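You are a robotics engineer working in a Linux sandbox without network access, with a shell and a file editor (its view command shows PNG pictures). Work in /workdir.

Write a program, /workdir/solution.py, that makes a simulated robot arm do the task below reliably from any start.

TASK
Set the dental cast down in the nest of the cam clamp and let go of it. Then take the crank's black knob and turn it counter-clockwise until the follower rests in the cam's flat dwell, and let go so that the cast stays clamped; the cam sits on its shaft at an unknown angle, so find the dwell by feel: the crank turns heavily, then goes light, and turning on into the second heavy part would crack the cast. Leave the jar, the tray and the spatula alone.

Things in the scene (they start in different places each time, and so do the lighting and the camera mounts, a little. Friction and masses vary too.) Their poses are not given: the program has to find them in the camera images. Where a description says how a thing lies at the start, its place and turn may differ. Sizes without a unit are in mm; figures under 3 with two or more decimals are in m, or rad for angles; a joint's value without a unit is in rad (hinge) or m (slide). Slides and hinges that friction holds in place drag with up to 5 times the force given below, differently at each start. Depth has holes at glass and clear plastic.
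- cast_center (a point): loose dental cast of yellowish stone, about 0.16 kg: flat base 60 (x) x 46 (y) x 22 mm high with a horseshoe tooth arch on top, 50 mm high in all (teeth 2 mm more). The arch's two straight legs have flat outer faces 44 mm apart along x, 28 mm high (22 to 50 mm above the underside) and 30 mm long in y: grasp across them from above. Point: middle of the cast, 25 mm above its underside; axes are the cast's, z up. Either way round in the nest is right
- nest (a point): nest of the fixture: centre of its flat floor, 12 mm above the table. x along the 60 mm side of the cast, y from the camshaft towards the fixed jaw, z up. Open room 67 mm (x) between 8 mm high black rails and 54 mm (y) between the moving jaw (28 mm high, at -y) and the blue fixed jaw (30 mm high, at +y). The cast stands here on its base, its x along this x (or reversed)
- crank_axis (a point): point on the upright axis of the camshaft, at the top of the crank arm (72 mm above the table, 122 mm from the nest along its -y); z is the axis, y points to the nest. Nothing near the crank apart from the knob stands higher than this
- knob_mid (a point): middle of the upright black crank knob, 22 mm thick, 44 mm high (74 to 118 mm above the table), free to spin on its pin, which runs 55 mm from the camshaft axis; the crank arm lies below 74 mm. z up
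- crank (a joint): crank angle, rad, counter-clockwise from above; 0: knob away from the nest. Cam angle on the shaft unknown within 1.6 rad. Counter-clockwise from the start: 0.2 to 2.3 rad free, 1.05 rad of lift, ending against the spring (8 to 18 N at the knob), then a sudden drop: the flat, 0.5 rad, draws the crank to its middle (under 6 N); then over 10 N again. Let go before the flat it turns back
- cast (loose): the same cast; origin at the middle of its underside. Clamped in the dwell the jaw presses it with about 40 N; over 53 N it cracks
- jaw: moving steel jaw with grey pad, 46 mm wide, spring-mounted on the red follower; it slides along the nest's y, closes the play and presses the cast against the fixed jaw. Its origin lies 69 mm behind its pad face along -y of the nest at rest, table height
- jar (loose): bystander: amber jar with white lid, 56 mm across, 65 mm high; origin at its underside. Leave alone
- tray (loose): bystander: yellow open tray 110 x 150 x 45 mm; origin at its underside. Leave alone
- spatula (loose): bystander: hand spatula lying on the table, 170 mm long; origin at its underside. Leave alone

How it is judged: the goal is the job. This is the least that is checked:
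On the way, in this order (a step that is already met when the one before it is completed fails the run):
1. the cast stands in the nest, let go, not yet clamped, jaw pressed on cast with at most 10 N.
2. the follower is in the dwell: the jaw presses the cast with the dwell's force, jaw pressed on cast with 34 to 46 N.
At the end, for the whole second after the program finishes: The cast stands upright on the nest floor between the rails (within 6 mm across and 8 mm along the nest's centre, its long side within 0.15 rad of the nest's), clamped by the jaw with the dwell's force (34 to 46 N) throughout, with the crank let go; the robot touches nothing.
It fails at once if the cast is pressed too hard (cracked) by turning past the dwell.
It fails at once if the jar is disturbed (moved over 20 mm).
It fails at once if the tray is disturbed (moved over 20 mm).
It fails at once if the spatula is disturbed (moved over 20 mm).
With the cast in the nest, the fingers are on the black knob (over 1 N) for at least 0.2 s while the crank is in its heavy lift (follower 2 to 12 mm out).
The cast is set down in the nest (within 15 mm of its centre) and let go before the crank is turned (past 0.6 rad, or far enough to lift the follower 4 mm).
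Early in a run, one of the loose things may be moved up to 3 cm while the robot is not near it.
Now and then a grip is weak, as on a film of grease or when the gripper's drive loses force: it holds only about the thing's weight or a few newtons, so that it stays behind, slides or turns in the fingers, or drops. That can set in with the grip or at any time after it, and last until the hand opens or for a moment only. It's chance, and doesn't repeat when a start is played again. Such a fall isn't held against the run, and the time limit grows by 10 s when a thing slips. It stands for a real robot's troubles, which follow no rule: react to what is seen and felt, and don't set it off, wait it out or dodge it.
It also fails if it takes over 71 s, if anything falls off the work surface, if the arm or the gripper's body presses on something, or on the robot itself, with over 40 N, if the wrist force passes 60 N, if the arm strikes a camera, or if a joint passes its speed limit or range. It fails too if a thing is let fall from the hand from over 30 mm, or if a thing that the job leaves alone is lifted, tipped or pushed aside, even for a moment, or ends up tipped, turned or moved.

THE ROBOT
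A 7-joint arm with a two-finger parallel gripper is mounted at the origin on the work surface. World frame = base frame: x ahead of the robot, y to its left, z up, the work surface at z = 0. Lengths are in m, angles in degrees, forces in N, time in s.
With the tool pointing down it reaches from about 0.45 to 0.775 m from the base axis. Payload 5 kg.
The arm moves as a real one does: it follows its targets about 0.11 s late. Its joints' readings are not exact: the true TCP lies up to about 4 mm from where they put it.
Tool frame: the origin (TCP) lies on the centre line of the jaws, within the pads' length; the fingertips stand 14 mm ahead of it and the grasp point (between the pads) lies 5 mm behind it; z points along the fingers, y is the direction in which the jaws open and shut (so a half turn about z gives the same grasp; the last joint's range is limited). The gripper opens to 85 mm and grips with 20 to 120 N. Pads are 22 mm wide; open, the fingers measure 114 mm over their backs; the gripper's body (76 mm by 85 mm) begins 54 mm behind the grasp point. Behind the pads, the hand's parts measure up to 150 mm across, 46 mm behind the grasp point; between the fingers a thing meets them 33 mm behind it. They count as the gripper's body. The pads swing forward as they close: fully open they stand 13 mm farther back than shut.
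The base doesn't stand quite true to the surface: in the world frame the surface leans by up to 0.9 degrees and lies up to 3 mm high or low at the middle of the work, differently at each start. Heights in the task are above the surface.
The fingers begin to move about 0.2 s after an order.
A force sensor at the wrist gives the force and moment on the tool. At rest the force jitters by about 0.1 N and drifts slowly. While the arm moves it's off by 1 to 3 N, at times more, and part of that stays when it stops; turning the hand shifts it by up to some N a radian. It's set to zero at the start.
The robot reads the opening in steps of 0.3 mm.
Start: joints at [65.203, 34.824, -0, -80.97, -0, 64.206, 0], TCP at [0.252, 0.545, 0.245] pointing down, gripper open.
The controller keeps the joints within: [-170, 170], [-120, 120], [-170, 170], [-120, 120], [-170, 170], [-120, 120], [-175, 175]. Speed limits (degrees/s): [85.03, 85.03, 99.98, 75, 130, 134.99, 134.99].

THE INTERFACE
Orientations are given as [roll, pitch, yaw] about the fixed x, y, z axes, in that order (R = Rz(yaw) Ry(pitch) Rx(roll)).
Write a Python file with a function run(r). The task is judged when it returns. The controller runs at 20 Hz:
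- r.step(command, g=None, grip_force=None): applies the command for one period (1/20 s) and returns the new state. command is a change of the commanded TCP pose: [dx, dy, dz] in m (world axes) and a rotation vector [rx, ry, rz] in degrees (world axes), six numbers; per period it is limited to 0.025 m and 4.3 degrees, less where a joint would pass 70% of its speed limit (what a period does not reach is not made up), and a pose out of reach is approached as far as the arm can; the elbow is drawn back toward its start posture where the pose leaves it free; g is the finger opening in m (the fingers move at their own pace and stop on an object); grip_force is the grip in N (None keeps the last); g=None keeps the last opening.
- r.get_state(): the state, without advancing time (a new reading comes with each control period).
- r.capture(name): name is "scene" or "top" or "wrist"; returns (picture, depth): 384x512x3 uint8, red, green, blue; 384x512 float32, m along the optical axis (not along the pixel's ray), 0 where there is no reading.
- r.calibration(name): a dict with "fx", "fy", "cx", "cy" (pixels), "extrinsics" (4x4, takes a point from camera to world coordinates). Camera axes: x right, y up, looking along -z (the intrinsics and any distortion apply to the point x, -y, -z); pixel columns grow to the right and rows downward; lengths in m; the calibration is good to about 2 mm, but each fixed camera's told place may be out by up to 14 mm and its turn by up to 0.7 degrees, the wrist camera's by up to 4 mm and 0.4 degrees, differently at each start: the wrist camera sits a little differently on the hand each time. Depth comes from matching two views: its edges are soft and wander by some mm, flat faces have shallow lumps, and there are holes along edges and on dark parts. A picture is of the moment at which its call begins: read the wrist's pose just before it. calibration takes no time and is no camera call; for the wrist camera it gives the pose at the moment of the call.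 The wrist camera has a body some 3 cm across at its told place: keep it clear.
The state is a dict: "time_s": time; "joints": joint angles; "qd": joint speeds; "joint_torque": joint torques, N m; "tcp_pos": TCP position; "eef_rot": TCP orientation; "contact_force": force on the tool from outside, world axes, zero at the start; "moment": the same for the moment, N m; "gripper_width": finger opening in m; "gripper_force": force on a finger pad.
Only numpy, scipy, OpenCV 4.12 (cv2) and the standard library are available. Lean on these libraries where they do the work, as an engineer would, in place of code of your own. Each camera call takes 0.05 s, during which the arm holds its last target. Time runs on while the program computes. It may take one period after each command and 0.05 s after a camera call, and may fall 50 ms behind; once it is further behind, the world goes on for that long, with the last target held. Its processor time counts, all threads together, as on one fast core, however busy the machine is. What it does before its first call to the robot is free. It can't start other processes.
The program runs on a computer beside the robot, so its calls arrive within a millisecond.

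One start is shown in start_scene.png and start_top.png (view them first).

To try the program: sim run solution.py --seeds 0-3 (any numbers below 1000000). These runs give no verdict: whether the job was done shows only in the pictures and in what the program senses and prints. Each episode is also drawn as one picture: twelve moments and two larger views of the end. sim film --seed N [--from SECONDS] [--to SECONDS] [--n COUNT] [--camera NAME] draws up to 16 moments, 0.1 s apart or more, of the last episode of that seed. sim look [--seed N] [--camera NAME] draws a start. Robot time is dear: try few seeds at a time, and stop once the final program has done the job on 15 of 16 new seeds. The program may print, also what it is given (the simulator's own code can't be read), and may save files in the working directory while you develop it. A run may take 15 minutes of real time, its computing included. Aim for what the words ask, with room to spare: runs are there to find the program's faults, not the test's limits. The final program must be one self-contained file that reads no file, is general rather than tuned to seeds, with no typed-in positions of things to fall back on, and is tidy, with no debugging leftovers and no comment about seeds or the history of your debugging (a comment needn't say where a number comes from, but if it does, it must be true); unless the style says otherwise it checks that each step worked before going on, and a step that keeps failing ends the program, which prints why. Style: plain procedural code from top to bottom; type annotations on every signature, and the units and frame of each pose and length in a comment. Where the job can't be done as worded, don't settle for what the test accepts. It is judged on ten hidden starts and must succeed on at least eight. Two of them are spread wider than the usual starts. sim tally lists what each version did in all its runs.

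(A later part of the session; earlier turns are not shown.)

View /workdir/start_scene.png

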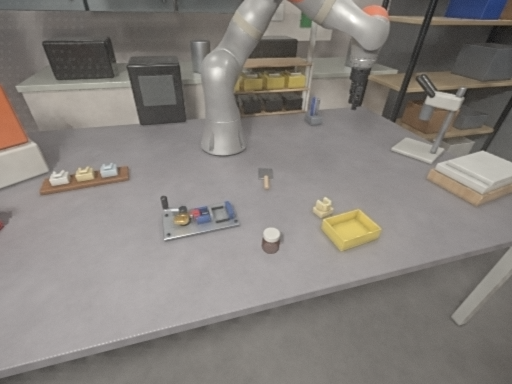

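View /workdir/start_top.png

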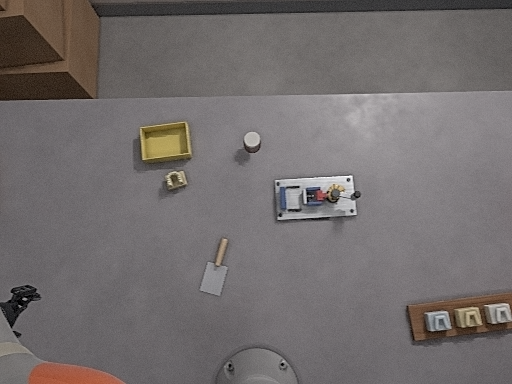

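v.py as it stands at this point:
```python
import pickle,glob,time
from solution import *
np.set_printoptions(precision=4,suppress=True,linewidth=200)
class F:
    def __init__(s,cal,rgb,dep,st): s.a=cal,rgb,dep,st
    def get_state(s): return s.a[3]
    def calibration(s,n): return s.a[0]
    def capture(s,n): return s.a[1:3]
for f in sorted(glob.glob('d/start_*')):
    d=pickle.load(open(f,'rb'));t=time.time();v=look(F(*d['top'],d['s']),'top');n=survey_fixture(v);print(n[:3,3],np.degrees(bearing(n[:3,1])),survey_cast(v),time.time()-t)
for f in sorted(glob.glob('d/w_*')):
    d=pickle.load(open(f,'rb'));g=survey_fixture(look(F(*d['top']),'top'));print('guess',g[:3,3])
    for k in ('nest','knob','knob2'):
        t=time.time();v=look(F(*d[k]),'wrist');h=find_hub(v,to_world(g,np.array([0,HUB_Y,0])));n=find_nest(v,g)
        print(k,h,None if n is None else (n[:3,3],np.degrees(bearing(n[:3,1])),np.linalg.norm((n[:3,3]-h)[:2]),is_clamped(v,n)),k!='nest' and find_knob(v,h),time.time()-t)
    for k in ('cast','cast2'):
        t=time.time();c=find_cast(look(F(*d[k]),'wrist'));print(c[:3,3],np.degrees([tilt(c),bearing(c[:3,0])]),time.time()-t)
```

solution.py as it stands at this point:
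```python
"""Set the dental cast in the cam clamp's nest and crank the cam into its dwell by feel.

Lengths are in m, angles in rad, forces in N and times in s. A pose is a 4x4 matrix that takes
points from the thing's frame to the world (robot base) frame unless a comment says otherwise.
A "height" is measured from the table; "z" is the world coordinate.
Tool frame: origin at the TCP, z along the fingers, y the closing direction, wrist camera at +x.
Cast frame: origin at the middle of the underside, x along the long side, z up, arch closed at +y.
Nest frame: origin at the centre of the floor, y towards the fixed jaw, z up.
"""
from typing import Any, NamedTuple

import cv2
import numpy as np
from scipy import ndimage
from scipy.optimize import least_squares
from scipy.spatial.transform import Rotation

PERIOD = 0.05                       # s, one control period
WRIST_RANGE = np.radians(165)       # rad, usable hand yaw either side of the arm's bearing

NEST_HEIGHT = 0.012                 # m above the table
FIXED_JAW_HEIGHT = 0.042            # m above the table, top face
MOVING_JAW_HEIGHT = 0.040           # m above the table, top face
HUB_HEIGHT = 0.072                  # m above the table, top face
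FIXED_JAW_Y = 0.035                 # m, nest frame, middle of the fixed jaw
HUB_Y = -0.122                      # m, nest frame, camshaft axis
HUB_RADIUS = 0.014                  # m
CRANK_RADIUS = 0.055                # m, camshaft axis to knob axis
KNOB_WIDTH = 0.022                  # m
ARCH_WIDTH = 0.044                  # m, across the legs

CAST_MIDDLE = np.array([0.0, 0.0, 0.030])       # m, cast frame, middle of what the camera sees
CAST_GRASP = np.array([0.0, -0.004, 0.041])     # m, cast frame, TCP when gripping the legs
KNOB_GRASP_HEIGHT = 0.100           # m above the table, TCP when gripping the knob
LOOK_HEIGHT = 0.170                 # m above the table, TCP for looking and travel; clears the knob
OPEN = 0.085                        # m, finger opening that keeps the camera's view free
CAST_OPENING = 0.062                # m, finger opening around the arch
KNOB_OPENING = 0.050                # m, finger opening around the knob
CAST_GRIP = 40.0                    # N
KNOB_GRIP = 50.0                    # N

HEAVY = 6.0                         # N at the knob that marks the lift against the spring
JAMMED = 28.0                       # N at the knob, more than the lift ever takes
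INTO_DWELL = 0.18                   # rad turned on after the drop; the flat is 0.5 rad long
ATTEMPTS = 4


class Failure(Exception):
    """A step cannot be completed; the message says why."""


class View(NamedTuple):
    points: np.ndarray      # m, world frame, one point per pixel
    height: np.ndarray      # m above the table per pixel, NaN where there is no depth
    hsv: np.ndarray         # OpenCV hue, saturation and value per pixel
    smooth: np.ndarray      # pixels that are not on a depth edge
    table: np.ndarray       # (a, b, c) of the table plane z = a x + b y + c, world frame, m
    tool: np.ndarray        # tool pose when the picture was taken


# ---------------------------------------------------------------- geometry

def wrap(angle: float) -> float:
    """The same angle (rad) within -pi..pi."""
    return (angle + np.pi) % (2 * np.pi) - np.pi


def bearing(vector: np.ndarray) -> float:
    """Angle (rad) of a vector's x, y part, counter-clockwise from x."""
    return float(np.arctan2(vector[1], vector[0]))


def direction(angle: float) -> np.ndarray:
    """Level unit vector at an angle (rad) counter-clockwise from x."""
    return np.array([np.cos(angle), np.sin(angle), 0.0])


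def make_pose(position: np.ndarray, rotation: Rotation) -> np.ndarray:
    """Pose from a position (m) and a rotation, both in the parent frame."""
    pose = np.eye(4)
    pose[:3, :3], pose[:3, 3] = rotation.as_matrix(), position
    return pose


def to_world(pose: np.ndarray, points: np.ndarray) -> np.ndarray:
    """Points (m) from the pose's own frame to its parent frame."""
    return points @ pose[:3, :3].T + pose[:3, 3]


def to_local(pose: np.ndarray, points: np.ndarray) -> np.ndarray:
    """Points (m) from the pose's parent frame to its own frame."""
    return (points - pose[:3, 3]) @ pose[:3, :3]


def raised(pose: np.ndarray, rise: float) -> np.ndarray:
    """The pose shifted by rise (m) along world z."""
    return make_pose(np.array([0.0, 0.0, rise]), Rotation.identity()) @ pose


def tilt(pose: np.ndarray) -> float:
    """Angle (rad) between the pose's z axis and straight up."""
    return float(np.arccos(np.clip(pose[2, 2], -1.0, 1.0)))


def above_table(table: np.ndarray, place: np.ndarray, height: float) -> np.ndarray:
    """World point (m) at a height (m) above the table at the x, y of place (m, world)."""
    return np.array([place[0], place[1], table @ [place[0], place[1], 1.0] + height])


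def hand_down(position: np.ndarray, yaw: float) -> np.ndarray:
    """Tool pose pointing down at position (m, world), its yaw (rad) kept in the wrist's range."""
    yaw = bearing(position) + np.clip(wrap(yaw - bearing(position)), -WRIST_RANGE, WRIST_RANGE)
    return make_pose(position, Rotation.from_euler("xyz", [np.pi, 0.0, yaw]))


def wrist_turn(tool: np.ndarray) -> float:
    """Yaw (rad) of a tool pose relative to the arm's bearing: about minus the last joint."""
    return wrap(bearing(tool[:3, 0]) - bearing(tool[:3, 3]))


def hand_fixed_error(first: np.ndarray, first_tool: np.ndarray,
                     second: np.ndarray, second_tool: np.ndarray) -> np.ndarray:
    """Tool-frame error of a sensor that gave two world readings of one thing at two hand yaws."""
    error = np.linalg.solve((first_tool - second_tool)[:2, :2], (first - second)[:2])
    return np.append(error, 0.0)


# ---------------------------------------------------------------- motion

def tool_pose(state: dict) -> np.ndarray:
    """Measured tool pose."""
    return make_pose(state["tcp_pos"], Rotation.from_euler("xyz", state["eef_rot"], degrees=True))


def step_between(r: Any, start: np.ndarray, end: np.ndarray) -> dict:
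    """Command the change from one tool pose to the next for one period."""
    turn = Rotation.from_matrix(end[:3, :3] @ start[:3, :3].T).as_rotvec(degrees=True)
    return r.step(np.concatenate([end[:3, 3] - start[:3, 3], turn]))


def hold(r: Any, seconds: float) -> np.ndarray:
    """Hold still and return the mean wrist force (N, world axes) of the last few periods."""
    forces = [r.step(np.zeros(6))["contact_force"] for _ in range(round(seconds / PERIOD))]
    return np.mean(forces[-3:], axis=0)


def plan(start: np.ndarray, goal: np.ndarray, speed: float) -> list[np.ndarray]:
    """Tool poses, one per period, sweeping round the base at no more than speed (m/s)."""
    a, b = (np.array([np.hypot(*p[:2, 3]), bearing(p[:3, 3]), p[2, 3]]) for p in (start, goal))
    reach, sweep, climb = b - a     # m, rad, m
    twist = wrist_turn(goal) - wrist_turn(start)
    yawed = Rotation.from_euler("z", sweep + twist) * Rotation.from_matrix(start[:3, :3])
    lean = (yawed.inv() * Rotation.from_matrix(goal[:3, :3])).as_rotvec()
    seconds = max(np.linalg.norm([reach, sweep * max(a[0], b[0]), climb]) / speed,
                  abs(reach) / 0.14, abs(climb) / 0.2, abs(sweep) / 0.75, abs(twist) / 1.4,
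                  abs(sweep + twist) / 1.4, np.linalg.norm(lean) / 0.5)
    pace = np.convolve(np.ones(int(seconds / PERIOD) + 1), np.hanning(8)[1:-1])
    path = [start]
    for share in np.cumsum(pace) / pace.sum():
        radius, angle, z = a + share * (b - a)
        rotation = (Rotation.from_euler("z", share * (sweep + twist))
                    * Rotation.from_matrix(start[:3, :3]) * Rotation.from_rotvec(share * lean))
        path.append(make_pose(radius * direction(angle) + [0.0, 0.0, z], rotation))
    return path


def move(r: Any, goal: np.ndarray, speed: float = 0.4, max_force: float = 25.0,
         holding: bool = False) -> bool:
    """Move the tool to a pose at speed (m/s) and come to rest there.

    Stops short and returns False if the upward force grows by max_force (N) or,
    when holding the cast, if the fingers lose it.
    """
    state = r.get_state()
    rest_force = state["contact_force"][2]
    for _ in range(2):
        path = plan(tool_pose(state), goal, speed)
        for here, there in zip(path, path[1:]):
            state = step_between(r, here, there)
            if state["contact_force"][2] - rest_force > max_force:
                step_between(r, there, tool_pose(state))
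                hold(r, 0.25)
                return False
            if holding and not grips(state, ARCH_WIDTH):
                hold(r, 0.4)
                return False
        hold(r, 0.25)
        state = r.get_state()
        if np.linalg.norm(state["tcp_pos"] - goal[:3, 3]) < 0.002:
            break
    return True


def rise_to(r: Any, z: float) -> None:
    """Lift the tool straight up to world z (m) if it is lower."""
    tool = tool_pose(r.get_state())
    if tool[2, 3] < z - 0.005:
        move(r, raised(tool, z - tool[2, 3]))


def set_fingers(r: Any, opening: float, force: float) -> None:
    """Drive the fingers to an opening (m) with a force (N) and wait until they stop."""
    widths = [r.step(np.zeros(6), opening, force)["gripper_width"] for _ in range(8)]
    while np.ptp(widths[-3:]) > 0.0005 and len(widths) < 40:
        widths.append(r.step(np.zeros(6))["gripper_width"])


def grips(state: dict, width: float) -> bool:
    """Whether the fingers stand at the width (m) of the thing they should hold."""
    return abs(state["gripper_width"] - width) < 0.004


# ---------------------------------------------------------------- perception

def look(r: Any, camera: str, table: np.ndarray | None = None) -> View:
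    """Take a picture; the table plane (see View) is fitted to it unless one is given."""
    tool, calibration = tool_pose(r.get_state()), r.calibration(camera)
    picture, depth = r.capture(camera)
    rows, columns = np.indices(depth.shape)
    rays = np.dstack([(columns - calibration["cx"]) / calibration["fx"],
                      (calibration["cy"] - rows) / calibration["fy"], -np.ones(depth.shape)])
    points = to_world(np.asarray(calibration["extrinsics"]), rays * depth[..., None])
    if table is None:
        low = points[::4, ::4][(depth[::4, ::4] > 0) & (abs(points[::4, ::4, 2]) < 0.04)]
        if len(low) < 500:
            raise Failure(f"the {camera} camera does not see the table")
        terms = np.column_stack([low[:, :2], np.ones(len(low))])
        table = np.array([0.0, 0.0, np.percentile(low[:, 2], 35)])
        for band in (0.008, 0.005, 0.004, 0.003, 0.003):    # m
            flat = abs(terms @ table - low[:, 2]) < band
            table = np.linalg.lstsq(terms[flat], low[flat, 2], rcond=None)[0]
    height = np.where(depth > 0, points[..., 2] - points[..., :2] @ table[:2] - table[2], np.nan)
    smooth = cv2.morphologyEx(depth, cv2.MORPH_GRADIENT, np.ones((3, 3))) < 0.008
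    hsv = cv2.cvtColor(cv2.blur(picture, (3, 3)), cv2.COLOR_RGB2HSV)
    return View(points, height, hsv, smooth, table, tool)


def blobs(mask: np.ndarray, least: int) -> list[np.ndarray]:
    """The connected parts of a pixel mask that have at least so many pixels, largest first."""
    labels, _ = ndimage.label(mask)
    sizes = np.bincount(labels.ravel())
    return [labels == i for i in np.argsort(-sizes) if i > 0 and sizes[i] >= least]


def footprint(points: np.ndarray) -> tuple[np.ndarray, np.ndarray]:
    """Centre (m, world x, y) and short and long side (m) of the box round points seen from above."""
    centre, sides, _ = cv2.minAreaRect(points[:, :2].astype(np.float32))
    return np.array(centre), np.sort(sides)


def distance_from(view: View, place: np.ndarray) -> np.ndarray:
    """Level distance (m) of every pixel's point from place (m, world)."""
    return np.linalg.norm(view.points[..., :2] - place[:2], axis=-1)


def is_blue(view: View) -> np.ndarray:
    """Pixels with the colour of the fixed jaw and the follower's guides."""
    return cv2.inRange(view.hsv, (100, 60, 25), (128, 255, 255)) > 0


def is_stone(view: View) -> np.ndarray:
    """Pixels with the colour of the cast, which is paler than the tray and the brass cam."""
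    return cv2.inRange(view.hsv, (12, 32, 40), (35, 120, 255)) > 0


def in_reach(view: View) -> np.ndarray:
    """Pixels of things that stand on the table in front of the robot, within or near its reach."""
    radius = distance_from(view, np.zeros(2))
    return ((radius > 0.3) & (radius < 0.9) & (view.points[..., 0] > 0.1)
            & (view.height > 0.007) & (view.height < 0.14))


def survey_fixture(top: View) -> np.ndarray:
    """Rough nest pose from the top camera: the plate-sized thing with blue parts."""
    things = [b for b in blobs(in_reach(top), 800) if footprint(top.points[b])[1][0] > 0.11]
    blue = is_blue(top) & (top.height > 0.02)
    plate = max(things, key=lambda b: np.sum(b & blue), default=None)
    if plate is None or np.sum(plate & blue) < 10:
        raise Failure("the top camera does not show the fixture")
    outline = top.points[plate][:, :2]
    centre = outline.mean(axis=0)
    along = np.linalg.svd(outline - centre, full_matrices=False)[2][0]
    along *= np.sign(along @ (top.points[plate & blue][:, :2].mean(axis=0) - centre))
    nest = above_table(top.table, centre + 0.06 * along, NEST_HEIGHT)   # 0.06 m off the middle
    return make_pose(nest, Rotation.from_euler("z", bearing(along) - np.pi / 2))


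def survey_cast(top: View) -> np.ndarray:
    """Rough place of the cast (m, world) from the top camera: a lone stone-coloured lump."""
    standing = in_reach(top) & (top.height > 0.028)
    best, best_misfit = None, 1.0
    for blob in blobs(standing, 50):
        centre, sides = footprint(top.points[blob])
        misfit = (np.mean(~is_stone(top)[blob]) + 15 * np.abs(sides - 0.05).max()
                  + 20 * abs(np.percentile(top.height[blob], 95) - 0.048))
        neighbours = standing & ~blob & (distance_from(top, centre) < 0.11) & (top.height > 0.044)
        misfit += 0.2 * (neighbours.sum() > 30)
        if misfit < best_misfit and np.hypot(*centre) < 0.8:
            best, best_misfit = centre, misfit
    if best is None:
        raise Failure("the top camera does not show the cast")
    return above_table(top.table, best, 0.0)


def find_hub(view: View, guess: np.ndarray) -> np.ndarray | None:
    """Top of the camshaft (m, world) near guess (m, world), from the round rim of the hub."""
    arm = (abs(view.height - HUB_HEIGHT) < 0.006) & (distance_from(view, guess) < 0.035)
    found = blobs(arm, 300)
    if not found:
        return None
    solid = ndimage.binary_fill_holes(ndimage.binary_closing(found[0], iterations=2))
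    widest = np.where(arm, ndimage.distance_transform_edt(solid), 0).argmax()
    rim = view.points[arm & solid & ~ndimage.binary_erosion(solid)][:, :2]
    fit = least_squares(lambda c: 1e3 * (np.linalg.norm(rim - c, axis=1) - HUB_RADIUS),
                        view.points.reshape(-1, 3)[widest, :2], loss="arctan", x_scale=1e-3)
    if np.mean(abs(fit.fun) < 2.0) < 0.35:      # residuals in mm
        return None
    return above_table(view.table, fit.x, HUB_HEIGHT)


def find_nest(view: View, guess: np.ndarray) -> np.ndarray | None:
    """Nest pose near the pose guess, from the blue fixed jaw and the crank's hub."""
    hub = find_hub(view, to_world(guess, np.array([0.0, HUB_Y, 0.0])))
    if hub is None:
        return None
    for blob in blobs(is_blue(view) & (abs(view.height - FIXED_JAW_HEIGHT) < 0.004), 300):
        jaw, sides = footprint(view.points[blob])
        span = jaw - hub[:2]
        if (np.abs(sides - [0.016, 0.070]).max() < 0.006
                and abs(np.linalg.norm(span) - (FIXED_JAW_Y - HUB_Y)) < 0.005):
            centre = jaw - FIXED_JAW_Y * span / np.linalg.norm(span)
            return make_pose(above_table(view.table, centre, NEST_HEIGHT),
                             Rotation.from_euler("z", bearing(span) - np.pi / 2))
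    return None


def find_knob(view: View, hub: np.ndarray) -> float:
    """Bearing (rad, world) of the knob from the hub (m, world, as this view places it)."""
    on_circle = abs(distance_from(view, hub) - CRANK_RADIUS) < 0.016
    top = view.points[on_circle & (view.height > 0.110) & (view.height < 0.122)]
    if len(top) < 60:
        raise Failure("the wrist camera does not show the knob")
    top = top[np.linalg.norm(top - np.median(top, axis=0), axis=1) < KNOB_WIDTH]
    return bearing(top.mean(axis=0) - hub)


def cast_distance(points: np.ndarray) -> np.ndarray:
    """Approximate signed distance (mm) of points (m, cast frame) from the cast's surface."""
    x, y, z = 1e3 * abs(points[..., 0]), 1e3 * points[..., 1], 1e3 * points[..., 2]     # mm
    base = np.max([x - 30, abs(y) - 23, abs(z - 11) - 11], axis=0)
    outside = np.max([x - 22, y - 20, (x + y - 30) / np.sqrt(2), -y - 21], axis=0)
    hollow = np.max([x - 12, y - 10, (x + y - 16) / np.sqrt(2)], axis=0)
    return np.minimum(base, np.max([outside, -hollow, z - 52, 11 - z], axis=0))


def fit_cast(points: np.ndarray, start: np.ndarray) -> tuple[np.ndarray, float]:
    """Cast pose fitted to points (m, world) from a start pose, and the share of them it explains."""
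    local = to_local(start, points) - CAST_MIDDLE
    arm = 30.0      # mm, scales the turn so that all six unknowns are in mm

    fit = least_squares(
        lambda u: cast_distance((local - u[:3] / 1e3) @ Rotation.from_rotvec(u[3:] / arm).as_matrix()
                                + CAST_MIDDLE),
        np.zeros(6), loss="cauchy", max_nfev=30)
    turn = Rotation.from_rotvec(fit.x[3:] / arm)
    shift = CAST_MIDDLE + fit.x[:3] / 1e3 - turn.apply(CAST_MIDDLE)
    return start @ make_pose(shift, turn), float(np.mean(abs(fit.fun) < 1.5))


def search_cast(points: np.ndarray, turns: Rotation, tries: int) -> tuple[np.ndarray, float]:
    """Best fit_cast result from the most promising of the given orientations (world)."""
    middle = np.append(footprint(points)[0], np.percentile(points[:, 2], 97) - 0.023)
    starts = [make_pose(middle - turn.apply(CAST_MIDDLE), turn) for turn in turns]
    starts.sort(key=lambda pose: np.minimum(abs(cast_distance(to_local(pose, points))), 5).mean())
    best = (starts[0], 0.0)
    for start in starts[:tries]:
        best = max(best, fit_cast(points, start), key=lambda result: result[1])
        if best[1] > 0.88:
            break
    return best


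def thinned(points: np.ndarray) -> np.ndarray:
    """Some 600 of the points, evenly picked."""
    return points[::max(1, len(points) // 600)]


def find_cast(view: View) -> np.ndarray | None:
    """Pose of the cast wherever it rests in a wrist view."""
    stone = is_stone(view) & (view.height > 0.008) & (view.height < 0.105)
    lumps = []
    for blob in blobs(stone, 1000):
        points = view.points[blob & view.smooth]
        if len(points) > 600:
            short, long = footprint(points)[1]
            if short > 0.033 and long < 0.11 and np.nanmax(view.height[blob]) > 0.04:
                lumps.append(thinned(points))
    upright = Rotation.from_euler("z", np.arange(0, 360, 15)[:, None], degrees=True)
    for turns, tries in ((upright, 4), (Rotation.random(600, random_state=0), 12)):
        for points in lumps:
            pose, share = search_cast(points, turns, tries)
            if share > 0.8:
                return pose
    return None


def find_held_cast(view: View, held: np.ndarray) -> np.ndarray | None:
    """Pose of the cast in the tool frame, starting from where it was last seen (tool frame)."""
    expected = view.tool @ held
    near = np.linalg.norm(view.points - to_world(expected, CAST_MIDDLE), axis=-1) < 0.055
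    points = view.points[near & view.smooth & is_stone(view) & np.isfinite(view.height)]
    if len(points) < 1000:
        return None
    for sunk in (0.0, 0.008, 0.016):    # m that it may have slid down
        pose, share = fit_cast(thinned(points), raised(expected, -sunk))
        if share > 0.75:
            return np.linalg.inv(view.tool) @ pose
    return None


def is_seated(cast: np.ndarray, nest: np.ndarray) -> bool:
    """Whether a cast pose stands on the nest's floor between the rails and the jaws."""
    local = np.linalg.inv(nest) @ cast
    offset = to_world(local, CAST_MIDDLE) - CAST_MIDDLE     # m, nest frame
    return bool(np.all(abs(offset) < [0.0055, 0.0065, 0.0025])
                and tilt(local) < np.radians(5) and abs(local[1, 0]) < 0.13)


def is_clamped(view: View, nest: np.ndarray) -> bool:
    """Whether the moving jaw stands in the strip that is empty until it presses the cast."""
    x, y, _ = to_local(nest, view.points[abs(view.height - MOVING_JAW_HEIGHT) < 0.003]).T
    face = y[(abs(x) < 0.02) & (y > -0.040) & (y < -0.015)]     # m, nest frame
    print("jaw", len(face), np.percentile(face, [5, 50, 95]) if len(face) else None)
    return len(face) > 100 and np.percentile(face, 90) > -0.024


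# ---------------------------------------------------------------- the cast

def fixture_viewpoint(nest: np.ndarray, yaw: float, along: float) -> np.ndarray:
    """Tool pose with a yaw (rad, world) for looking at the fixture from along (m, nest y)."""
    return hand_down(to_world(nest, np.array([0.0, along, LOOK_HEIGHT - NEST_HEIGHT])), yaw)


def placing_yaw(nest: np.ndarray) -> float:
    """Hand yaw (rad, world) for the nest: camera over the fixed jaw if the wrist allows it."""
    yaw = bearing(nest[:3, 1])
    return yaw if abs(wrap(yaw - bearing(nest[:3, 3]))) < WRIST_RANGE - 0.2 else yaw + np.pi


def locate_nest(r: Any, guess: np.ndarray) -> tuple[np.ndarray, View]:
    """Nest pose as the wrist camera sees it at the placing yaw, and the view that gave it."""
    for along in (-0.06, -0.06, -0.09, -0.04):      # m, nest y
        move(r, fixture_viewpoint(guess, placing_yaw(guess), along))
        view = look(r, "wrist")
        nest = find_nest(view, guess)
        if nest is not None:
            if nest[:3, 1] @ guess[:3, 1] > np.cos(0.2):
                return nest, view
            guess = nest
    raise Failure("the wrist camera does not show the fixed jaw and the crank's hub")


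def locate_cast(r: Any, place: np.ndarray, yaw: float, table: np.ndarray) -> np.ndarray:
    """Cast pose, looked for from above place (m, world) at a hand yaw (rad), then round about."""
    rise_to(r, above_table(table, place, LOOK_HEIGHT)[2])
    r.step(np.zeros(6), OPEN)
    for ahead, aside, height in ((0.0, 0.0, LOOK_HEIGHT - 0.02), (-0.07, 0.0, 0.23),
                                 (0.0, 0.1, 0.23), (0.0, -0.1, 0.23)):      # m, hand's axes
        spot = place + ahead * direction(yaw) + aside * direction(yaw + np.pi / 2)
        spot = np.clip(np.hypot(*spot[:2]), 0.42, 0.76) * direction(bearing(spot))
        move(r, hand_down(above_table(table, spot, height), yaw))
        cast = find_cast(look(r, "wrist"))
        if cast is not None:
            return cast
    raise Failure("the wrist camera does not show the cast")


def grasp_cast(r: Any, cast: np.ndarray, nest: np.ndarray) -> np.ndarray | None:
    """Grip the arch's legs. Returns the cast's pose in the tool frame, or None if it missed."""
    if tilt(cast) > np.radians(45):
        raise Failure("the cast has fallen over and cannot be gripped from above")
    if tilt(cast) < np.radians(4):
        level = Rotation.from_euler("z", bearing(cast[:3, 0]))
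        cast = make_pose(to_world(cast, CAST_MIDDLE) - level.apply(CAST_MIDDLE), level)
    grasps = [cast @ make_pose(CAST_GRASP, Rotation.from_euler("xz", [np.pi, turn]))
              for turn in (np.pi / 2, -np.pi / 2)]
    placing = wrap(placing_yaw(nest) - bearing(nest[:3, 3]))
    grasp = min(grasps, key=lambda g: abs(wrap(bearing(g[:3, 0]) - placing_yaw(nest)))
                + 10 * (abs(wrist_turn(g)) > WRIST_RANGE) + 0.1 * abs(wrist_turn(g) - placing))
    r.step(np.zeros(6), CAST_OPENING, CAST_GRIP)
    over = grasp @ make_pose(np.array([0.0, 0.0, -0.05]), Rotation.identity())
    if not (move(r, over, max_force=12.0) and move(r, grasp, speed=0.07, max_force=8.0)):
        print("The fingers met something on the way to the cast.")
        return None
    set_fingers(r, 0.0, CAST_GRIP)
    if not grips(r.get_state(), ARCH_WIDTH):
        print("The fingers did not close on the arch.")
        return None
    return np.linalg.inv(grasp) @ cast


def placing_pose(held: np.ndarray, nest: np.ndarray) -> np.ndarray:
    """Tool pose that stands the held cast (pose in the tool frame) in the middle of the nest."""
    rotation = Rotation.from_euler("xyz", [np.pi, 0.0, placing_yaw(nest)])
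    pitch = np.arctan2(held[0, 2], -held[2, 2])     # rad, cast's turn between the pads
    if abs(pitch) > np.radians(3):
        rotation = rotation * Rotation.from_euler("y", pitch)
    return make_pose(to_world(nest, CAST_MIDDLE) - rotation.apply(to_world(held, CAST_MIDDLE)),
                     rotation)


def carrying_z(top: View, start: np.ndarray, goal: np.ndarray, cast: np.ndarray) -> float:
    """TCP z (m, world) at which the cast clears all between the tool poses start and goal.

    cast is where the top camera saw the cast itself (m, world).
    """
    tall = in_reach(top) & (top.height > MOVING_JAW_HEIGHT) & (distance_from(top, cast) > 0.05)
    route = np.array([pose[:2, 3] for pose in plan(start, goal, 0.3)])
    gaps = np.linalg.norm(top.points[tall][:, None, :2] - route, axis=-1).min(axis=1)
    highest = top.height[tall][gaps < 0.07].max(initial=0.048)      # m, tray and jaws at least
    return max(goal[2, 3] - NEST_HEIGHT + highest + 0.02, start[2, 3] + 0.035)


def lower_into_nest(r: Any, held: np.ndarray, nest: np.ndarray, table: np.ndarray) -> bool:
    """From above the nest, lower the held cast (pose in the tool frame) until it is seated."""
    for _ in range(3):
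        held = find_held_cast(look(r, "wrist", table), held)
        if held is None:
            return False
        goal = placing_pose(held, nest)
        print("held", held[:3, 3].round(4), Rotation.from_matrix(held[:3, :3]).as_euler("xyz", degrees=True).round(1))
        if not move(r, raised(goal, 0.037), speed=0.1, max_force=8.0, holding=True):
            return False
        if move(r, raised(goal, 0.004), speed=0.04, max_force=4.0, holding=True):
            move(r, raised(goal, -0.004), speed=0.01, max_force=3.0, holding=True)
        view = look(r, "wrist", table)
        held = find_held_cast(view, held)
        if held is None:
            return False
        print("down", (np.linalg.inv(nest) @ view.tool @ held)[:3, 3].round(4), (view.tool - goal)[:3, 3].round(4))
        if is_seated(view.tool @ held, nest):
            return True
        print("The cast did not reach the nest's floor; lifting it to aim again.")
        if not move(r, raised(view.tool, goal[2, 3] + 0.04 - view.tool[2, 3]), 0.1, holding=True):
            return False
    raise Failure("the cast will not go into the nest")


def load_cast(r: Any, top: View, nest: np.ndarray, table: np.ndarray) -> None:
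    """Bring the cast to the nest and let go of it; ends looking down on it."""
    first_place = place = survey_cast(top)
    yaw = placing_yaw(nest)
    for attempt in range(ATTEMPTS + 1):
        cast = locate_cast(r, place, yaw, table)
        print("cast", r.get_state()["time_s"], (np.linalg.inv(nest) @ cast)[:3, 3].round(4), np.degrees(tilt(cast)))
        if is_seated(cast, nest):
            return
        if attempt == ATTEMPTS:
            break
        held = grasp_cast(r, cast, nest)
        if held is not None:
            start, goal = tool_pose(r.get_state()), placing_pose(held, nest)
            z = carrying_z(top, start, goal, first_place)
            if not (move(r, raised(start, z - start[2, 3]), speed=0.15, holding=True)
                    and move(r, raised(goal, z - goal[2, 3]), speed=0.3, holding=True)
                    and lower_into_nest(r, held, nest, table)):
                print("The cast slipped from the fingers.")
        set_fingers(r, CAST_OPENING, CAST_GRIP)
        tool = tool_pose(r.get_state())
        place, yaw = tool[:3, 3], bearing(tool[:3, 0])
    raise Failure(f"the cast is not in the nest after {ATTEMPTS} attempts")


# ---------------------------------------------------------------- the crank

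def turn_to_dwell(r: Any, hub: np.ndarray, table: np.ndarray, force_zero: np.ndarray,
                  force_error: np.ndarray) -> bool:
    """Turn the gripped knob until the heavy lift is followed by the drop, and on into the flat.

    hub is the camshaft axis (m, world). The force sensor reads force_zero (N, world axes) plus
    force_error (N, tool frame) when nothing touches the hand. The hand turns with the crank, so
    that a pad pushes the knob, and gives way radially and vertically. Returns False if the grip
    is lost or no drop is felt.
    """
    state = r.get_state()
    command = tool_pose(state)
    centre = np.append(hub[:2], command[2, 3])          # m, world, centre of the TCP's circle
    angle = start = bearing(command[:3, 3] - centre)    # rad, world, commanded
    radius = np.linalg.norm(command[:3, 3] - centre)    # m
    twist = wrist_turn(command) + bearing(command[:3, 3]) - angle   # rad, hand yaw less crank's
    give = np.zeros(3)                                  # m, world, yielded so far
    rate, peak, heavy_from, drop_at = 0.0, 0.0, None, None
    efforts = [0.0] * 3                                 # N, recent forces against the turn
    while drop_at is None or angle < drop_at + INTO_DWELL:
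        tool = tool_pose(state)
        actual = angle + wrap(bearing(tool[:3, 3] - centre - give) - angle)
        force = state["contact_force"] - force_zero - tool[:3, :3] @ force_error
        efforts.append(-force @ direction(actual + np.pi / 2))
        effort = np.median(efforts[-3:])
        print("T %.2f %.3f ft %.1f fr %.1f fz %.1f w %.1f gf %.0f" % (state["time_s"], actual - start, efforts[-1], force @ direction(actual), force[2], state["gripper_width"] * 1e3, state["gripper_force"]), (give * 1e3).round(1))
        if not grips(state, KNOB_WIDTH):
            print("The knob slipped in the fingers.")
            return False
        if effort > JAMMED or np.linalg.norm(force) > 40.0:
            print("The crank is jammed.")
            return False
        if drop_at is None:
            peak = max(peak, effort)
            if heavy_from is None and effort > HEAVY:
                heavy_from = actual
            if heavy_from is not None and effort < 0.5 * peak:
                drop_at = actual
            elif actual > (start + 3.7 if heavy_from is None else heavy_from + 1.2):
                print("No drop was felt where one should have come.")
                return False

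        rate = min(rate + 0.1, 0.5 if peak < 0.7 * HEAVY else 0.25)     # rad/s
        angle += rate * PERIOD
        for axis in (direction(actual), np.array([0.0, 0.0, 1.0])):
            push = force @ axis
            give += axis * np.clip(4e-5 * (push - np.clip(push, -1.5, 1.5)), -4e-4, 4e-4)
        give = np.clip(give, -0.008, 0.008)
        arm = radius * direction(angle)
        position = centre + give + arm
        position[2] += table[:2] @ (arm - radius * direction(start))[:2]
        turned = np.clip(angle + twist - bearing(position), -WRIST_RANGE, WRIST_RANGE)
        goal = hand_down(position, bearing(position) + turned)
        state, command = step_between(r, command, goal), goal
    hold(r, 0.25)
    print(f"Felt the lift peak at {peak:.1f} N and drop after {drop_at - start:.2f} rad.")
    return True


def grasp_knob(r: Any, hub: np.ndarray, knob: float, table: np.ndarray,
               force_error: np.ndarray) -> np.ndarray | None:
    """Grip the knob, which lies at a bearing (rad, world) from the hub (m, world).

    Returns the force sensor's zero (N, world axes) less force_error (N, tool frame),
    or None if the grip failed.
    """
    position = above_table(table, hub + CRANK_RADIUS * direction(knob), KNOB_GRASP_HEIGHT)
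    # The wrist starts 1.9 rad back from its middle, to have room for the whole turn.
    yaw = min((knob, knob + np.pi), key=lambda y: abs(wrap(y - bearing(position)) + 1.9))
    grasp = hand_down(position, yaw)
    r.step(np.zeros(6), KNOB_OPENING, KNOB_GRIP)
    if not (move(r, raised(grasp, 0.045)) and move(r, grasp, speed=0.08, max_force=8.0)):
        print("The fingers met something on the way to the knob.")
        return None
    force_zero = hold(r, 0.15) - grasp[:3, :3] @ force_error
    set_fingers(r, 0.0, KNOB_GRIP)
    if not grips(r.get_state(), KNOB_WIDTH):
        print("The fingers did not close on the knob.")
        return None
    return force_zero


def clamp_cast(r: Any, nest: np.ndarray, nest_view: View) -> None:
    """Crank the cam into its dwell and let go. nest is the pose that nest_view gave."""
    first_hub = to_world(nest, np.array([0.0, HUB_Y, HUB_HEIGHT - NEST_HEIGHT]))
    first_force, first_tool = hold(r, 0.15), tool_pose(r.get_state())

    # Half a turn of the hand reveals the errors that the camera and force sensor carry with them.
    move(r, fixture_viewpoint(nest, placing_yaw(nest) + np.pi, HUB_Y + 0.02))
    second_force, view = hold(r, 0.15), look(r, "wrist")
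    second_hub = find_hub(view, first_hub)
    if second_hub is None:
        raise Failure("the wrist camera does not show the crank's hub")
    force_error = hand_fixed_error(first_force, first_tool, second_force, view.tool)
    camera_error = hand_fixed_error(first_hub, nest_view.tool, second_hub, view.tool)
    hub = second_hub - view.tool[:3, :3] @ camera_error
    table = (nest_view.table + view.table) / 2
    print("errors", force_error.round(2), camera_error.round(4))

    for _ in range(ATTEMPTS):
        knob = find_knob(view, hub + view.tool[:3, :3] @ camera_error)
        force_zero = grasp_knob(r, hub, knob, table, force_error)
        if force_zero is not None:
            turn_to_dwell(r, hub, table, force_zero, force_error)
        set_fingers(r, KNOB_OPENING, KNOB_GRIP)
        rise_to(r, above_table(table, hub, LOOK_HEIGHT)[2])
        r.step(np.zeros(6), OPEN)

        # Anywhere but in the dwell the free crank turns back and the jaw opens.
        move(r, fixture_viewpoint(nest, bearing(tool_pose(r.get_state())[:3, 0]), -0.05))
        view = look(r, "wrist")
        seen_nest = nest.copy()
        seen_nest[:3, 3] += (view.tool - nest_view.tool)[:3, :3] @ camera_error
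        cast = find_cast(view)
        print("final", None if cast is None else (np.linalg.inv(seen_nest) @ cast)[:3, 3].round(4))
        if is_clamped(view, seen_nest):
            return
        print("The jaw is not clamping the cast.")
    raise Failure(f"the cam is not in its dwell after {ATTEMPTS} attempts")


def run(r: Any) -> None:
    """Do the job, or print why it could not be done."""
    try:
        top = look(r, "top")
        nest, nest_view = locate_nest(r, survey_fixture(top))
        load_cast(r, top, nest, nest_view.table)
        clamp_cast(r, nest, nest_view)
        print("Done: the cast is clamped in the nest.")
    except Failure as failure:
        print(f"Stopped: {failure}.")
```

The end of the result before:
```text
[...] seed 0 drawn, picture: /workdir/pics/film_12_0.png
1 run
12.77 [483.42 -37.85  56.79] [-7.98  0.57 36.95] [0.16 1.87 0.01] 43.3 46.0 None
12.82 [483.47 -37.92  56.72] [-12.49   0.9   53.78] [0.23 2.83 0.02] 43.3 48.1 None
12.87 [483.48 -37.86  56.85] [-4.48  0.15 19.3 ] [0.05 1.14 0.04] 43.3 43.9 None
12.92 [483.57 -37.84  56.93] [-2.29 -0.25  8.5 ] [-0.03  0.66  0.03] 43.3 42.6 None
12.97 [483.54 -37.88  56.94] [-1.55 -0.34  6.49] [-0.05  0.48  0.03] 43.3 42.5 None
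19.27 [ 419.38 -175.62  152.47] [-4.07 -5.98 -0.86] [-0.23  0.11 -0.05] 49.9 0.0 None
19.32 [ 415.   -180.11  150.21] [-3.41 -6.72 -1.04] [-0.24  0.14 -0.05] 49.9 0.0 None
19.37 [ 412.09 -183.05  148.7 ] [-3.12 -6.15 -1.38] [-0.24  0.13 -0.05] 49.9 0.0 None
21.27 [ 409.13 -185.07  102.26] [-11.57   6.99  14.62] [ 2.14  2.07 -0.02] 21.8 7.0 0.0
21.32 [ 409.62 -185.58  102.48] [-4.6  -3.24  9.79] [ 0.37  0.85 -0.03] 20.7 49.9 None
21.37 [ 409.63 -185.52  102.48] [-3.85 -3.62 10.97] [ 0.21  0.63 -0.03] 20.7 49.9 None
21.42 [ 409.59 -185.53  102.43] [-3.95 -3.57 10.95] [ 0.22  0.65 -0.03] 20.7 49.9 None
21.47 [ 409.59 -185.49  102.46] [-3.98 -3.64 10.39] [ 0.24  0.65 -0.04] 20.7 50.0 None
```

```bash
cd /workdir; python3 - <<'E'
s=open('solution.py').read()
s=s.replace('''        if move(r, raised(goal, 0.004), speed=0.04, max_force=4.0, holding=True):
            move(r, raised(goal, -0.004), speed=0.01, max_force=3.0, holding=True)
''','''        if move(r, raised(goal, 0.003), speed=0.025, max_force=3.0, holding=True):
            move(r, raised(goal, -0.003), speed=0.002, max_force=1.5, holding=True)
''')
open('solution.py','w').write(s)
s=s.replace("HEAVY = 6.0 ","HEAVY = 13.0 ").replace("effort < 0.5 * peak","actual > heavy_from+0.55").replace("0.5 if peak < 0.7 * HEAVY else 0.25","0.5 if peak < 12 else 0.25").replace("4e-5 *","2e-5 *")
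open('dev.py','w').write(s+open('rec_tail.py').read())
E
sim run dev.py --seeds 0-2 > o.txt; grep -v ' T ' o.txt
cat > pl.py <<'E'
import numpy as np,cv2,sys
runs=[]
for l in open('o.txt'):
    w=l.split()
    if l.startswith('seed') and ':' in w[1]: runs.append([w[1]])
    if w and w[0]=='T': runs[-1].append([float(w[i]) for i in (2,4,6,8)])
ims=[]
for r in runs:
    im=np.full((260,1600,3),255,'u1');a=np.array(r[1:])
    for f in range(-5,30,5): cv2.line(im,(0,210-f*8),(1600,210-f*8),(200,200,200) if f else (0,0,0));cv2.putText(im,str(f),(0,210-f*8),0,.4,(0,0,0))
    for x in np.arange(0,4,.25): cv2.line(im,(int(20+x*420),0),(int(20+x*420),260),(220,220,220));cv2.putText(im,str(x),(int(20+x*420),255),0,.4,(0,0,0))
    if len(a):
      for k,c in((3,(0,200,0)),(2,(255,150,0)),(1,(0,0,255))): cv2.polylines(im,[np.c_[20+a[:,0]*420,210-a[:,k]*8].astype('i4')],False,c,1,cv2.LINE_AA)
    cv2.putText(im,r[0],(60,20),0,.6,(0,0,0));ims.append(im)
cv2.imwrite('a.png',np.vstack(ims))
E
python3 pl.py
```

View /workdir/a.png

```text
seed 0: ran (34.83 s, 0.28 s of it while the program computed)
  peaks (forces smoothed over 0.04 s; joint_speed as a share of its limit): {'wrist_N': 22.87, 'joint_speed': 0.51}
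  printed:
    d/r_24914001490.pkl
    cast 4.9167 [ 0.0144  0.3346 -0.0083] 0.3786831692948128
    held [0.0048 0.0008 0.0411] [-179.6   -0.4   89.4]
    down [-0.0005 -0.0005  0.0007] [0.0001 0.0001 0.0007]
    cast 16.9167 [-0.0017 -0.0009  0.0003] 1.1355434377668054
    errors [ 2.5  -0.68  0.  ] [-0.0023  0.0007  0.    ]
    Felt the lift peak at 22.4 N and drop after 3.24 rad.
    final [-0.0029  0.0047  0.    ]
    jaw 808 [-0.0376066  -0.02434487 -0.01961814]
    Done: the cast is clamped in the nest.
seed 1: ran (33.4 s, 0.35 s of it while the program computed)
  peaks (forces smoothed over 0.04 s; joint_speed as a share of its limit): {'wrist_N': 23.52, 'joint_speed': 0.54}
  printed:
    d/r_24913898779.pkl
    cast 4.9667 [-0.0691  0.1578 -0.0108] 1.4246578833862453
    held [-0.0043 -0.0034  0.0413] [178.6   0.6 -89.7]
    down [-0.0003  0.0005  0.0004] [-0.     -0.0001  0.0004]
    cast 16.6167 [-0.0011 -0.0002  0.0002] 1.3881159890338073
    errors [-0.83  1.48  0.  ] [-0.0017 -0.0032  0.    ]
    Felt the lift peak at 22.8 N and drop after 2.65 rad.
    final [-0.0024  0.004   0.    ]
    jaw 872 [-0.03767238 -0.02474418 -0.01978465]
    Done: the cast is clamped in the nest.
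seed 2: ran (34.65 s, 0.45 s of it while the program computed)
  peaks (forces smoothed over 0.04 s; joint_speed as a share of its limit): {'wrist_N': 22.04, 'joint_speed': 0.51}
  printed:
    d/r_24913894917.pkl
    cast 5.5417 [-0.0192  0.4521 -0.0066] 1.9875572683076526
    held [-0.0025  0.0007  0.0411] [ 1.78e+02 -1.00e-01 -9.01e+01]
    down [0.0003 0.0006 0.0005] [-0.     -0.      0.0004]
    cast 18.1417 [ 0.0003  0.0006 -0.    ] 1.586124721824923
    errors [-0.08  0.69  0.  ] [-0.0031  0.0013  0.    ]
    Felt the lift peak at 21.6 N and drop after 2.45 rad.
    final [-0.      0.004  -0.0002]
    jaw 858 [-0.03751195 -0.02345098 -0.01849135]
    Done: the cast is clamped in the nest.
seed 0 drawn, picture: /workdir/pics/film_15_0.png
seed 1 drawn, picture: /workdir/pics/film_15_1.png
seed 2 drawn, picture: /workdir/pics/film_15_2.png
3 run
```

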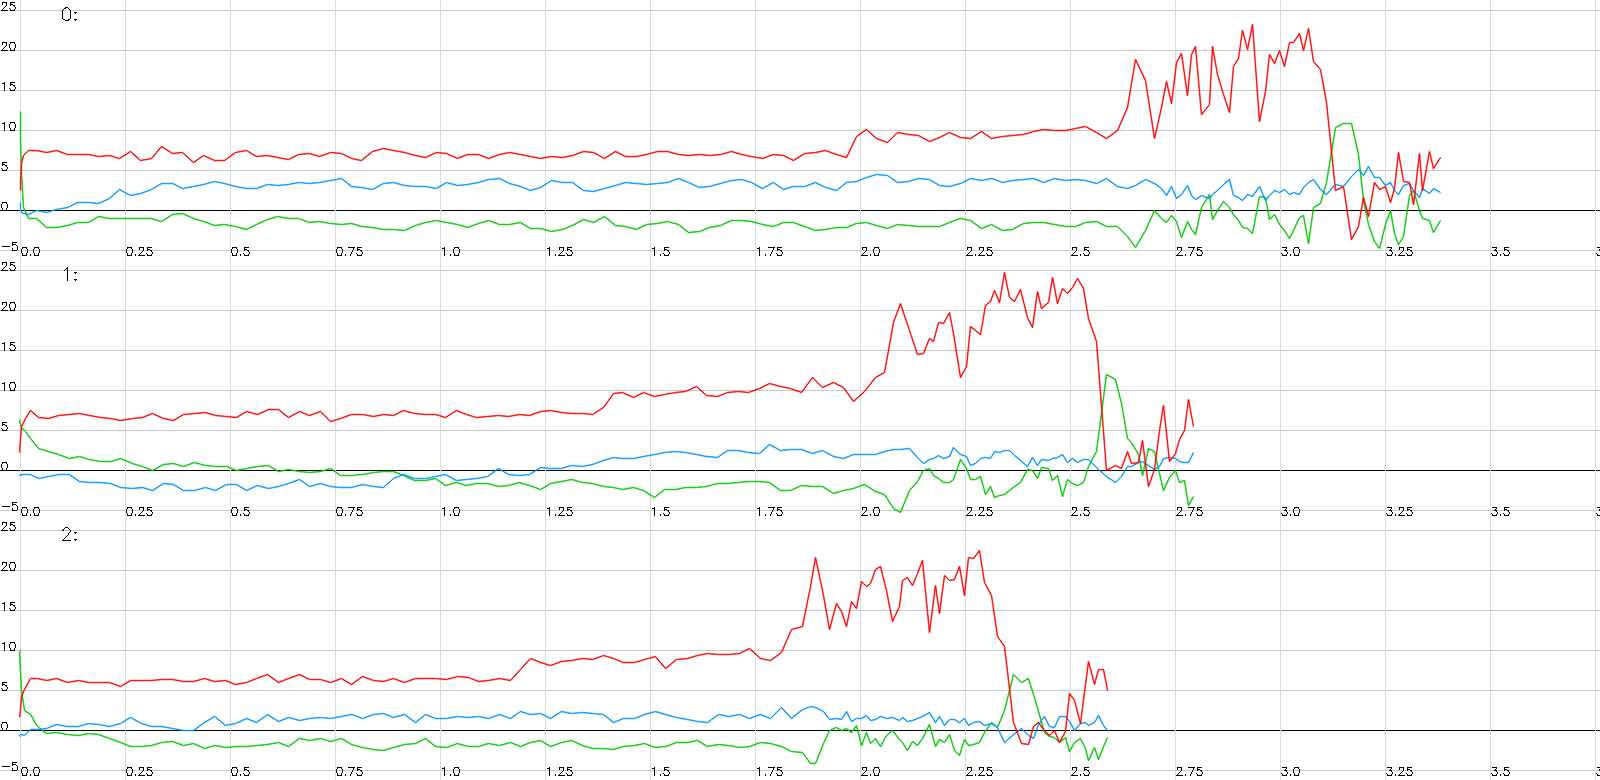

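```bash
cd /workdir; cat > v.py <<'E'
import pickle,glob,time,sys
from solution import *
np.set_printoptions(precision=1,suppress=True,linewidth=200)
class F:
    def __init__(s,cal,rgb,dep,st): s.a=cal,rgb,dep,st
    def get_state(s): return s.a[3]
    def calibration(s,n): return s.a[0]
    def capture(s,n): return s.a[1:3]
ims=[]
for f in sorted(glob.glob('d/r_*')):
    log,sh=pickle.load(open(f,'rb'));g=survey_fixture(look(F(*sh[0]),'top'));n=find_nest(look(F(*sh[1]),'wrist'),g);print(f)
    for k in (1,-2,-1):
        v=look(F(*sh[k]),'wrist');h=find_hub(v,to_world(n,np.array([0,HUB_Y,0])));m=n.copy();m[:2,3]+=(h-to_world(n,np.array([0,HUB_Y,0])))[:2]
        red=((v.hsv[...,0]<8)|(v.hsv[...,0]>170))&(v.hsv[...,1]>90)&(v.height>.03)&v.smooth
        q=to_local(m,v.points[red])*1e3
        try: kb=wrap(find_knob(v,h)-bearing(-n[:3,1]))
        except Failure: kb=None
        print('  ',len(q),np.percentile(q[:,1],[50,90,95,98]),np.percentile(q[:,2]+12,[10,50,90]),np.median(v.hsv[red],0),kb)
    ims.append(np.vstack([sh[k][1] for k in (1,3,-1)]))
    print([ (s['moment'][2].round(2)) for c,g,s in log[450:620:10]])
cv2.imwrite('a.png',np.hstack(ims)[...,::-1])
E
python3 v.py
```

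View /workdir/a.png

```text
d/r_24838018508.pkl
   1356 [-76.4 -68.9 -68.5 -68.1] [37.8 43.  46. ] [  1. 138. 168.] -0.6356048791818294
   1173 [-82.2 -72.9 -71.4 -70.3] [41.6 43.7 46.3] [  1. 141. 165.] -0.5316682450747421
   1524 [-69.2 -60.8 -60.5 -60.1] [37.6 43.1 45.9] [  1. 146. 175.] 2.0961247118283914
[np.float64(-0.03), np.float64(-0.04), np.float64(-0.04), np.float64(-0.03), np.float64(-0.04), np.float64(-0.03), np.float64(-0.03), np.float64(-0.02), np.float64(-0.02), np.float64(-0.02), np.float64(-0.02), np.float64(-0.01), np.float64(-0.01), np.float64(-0.01), np.float64(-0.01), np.float64(-0.01), np.float64(-0.01)]
d/r_24913894917.pkl
   1322 [-77.  -68.7 -68.3 -68. ] [37.5 42.9 45.6] [  1. 141. 176.] -0.4943059962992784
   1120 [-82.2 -74.2 -72.9 -71.8] [39.9 43.2 45.9] [  1. 130. 174.] -0.3861243694833192
   1455 [-65.8 -57.4 -56.7 -56.2] [39.3 42.8 45.6] [  1. 130. 182.] 2.23974603754601
[np.float64(0.01), np.float64(0.01), np.float64(0.01), np.float64(0.0), np.float64(0.01), np.float64(0.0), np.float64(-0.0), np.float64(-0.01), np.float64(-0.01), np.float64(-0.01), np.float64(-0.01), np.float64(-0.02), np.float64(-0.01), np.float64(-0.01), np.float64(-0.01), np.float64(-0.0), np.float64(-0.0)]
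d/r_24913898779.pkl
   1512 [-77.  -69.3 -68.7 -68.3] [36.6 43.5 46.4] [  0. 147. 198.] None
   1117 [-82.5 -74.2 -72.8 -71.9] [42.  44.6 46.9] [  1. 137. 198.] -0.2237081931423326
   1452 [-65.2 -57.4 -57.1 -56.9] [38.1 43.6 46.3] [  1. 135. 207.] 2.603222616285497
[np.float64(-0.04), np.float64(-0.03), np.float64(-0.02), np.float64(-0.02), np.float64(-0.01), np.float64(-0.0), np.float64(0.0), np.float64(-0.01), np.float64(-0.0), np.float64(-0.01), np.float64(-0.02), np.float64(0.0), np.float64(-0.0), np.float64(-0.01), np.float64(-0.0), np.float64(-0.0), np.float64(0.0)]
d/r_24914001490.pkl
   1354 [-77.1 -69.5 -69.2 -69. ] [37.6 43.1 45.9] [  1.  138.5 167. ] -0.6089291107208505
   1164 [-82.  -73.4 -71.8 -70.7] [41.4 43.6 46.2] [  1. 142. 165.] -0.5285066808665508
   1428 [-64.2 -56.3 -55.8 -55.5] [38.7 43.2 46.1] [  1. 142. 164.] 2.8572296355621045
[np.float64(-0.03), np.float64(-0.04), np.float64(-0.03), np.float64(-0.04), np.float64(-0.04), np.float64(-0.04), np.float64(-0.04), np.float64(-0.03), np.float64(-0.03), np.float64(-0.02), np.float64(-0.02), np.float64(-0.01), np.float64(-0.01), np.float64(-0.01), np.float64(-0.0), np.float64(-0.0), np.float64(0.0)]
```

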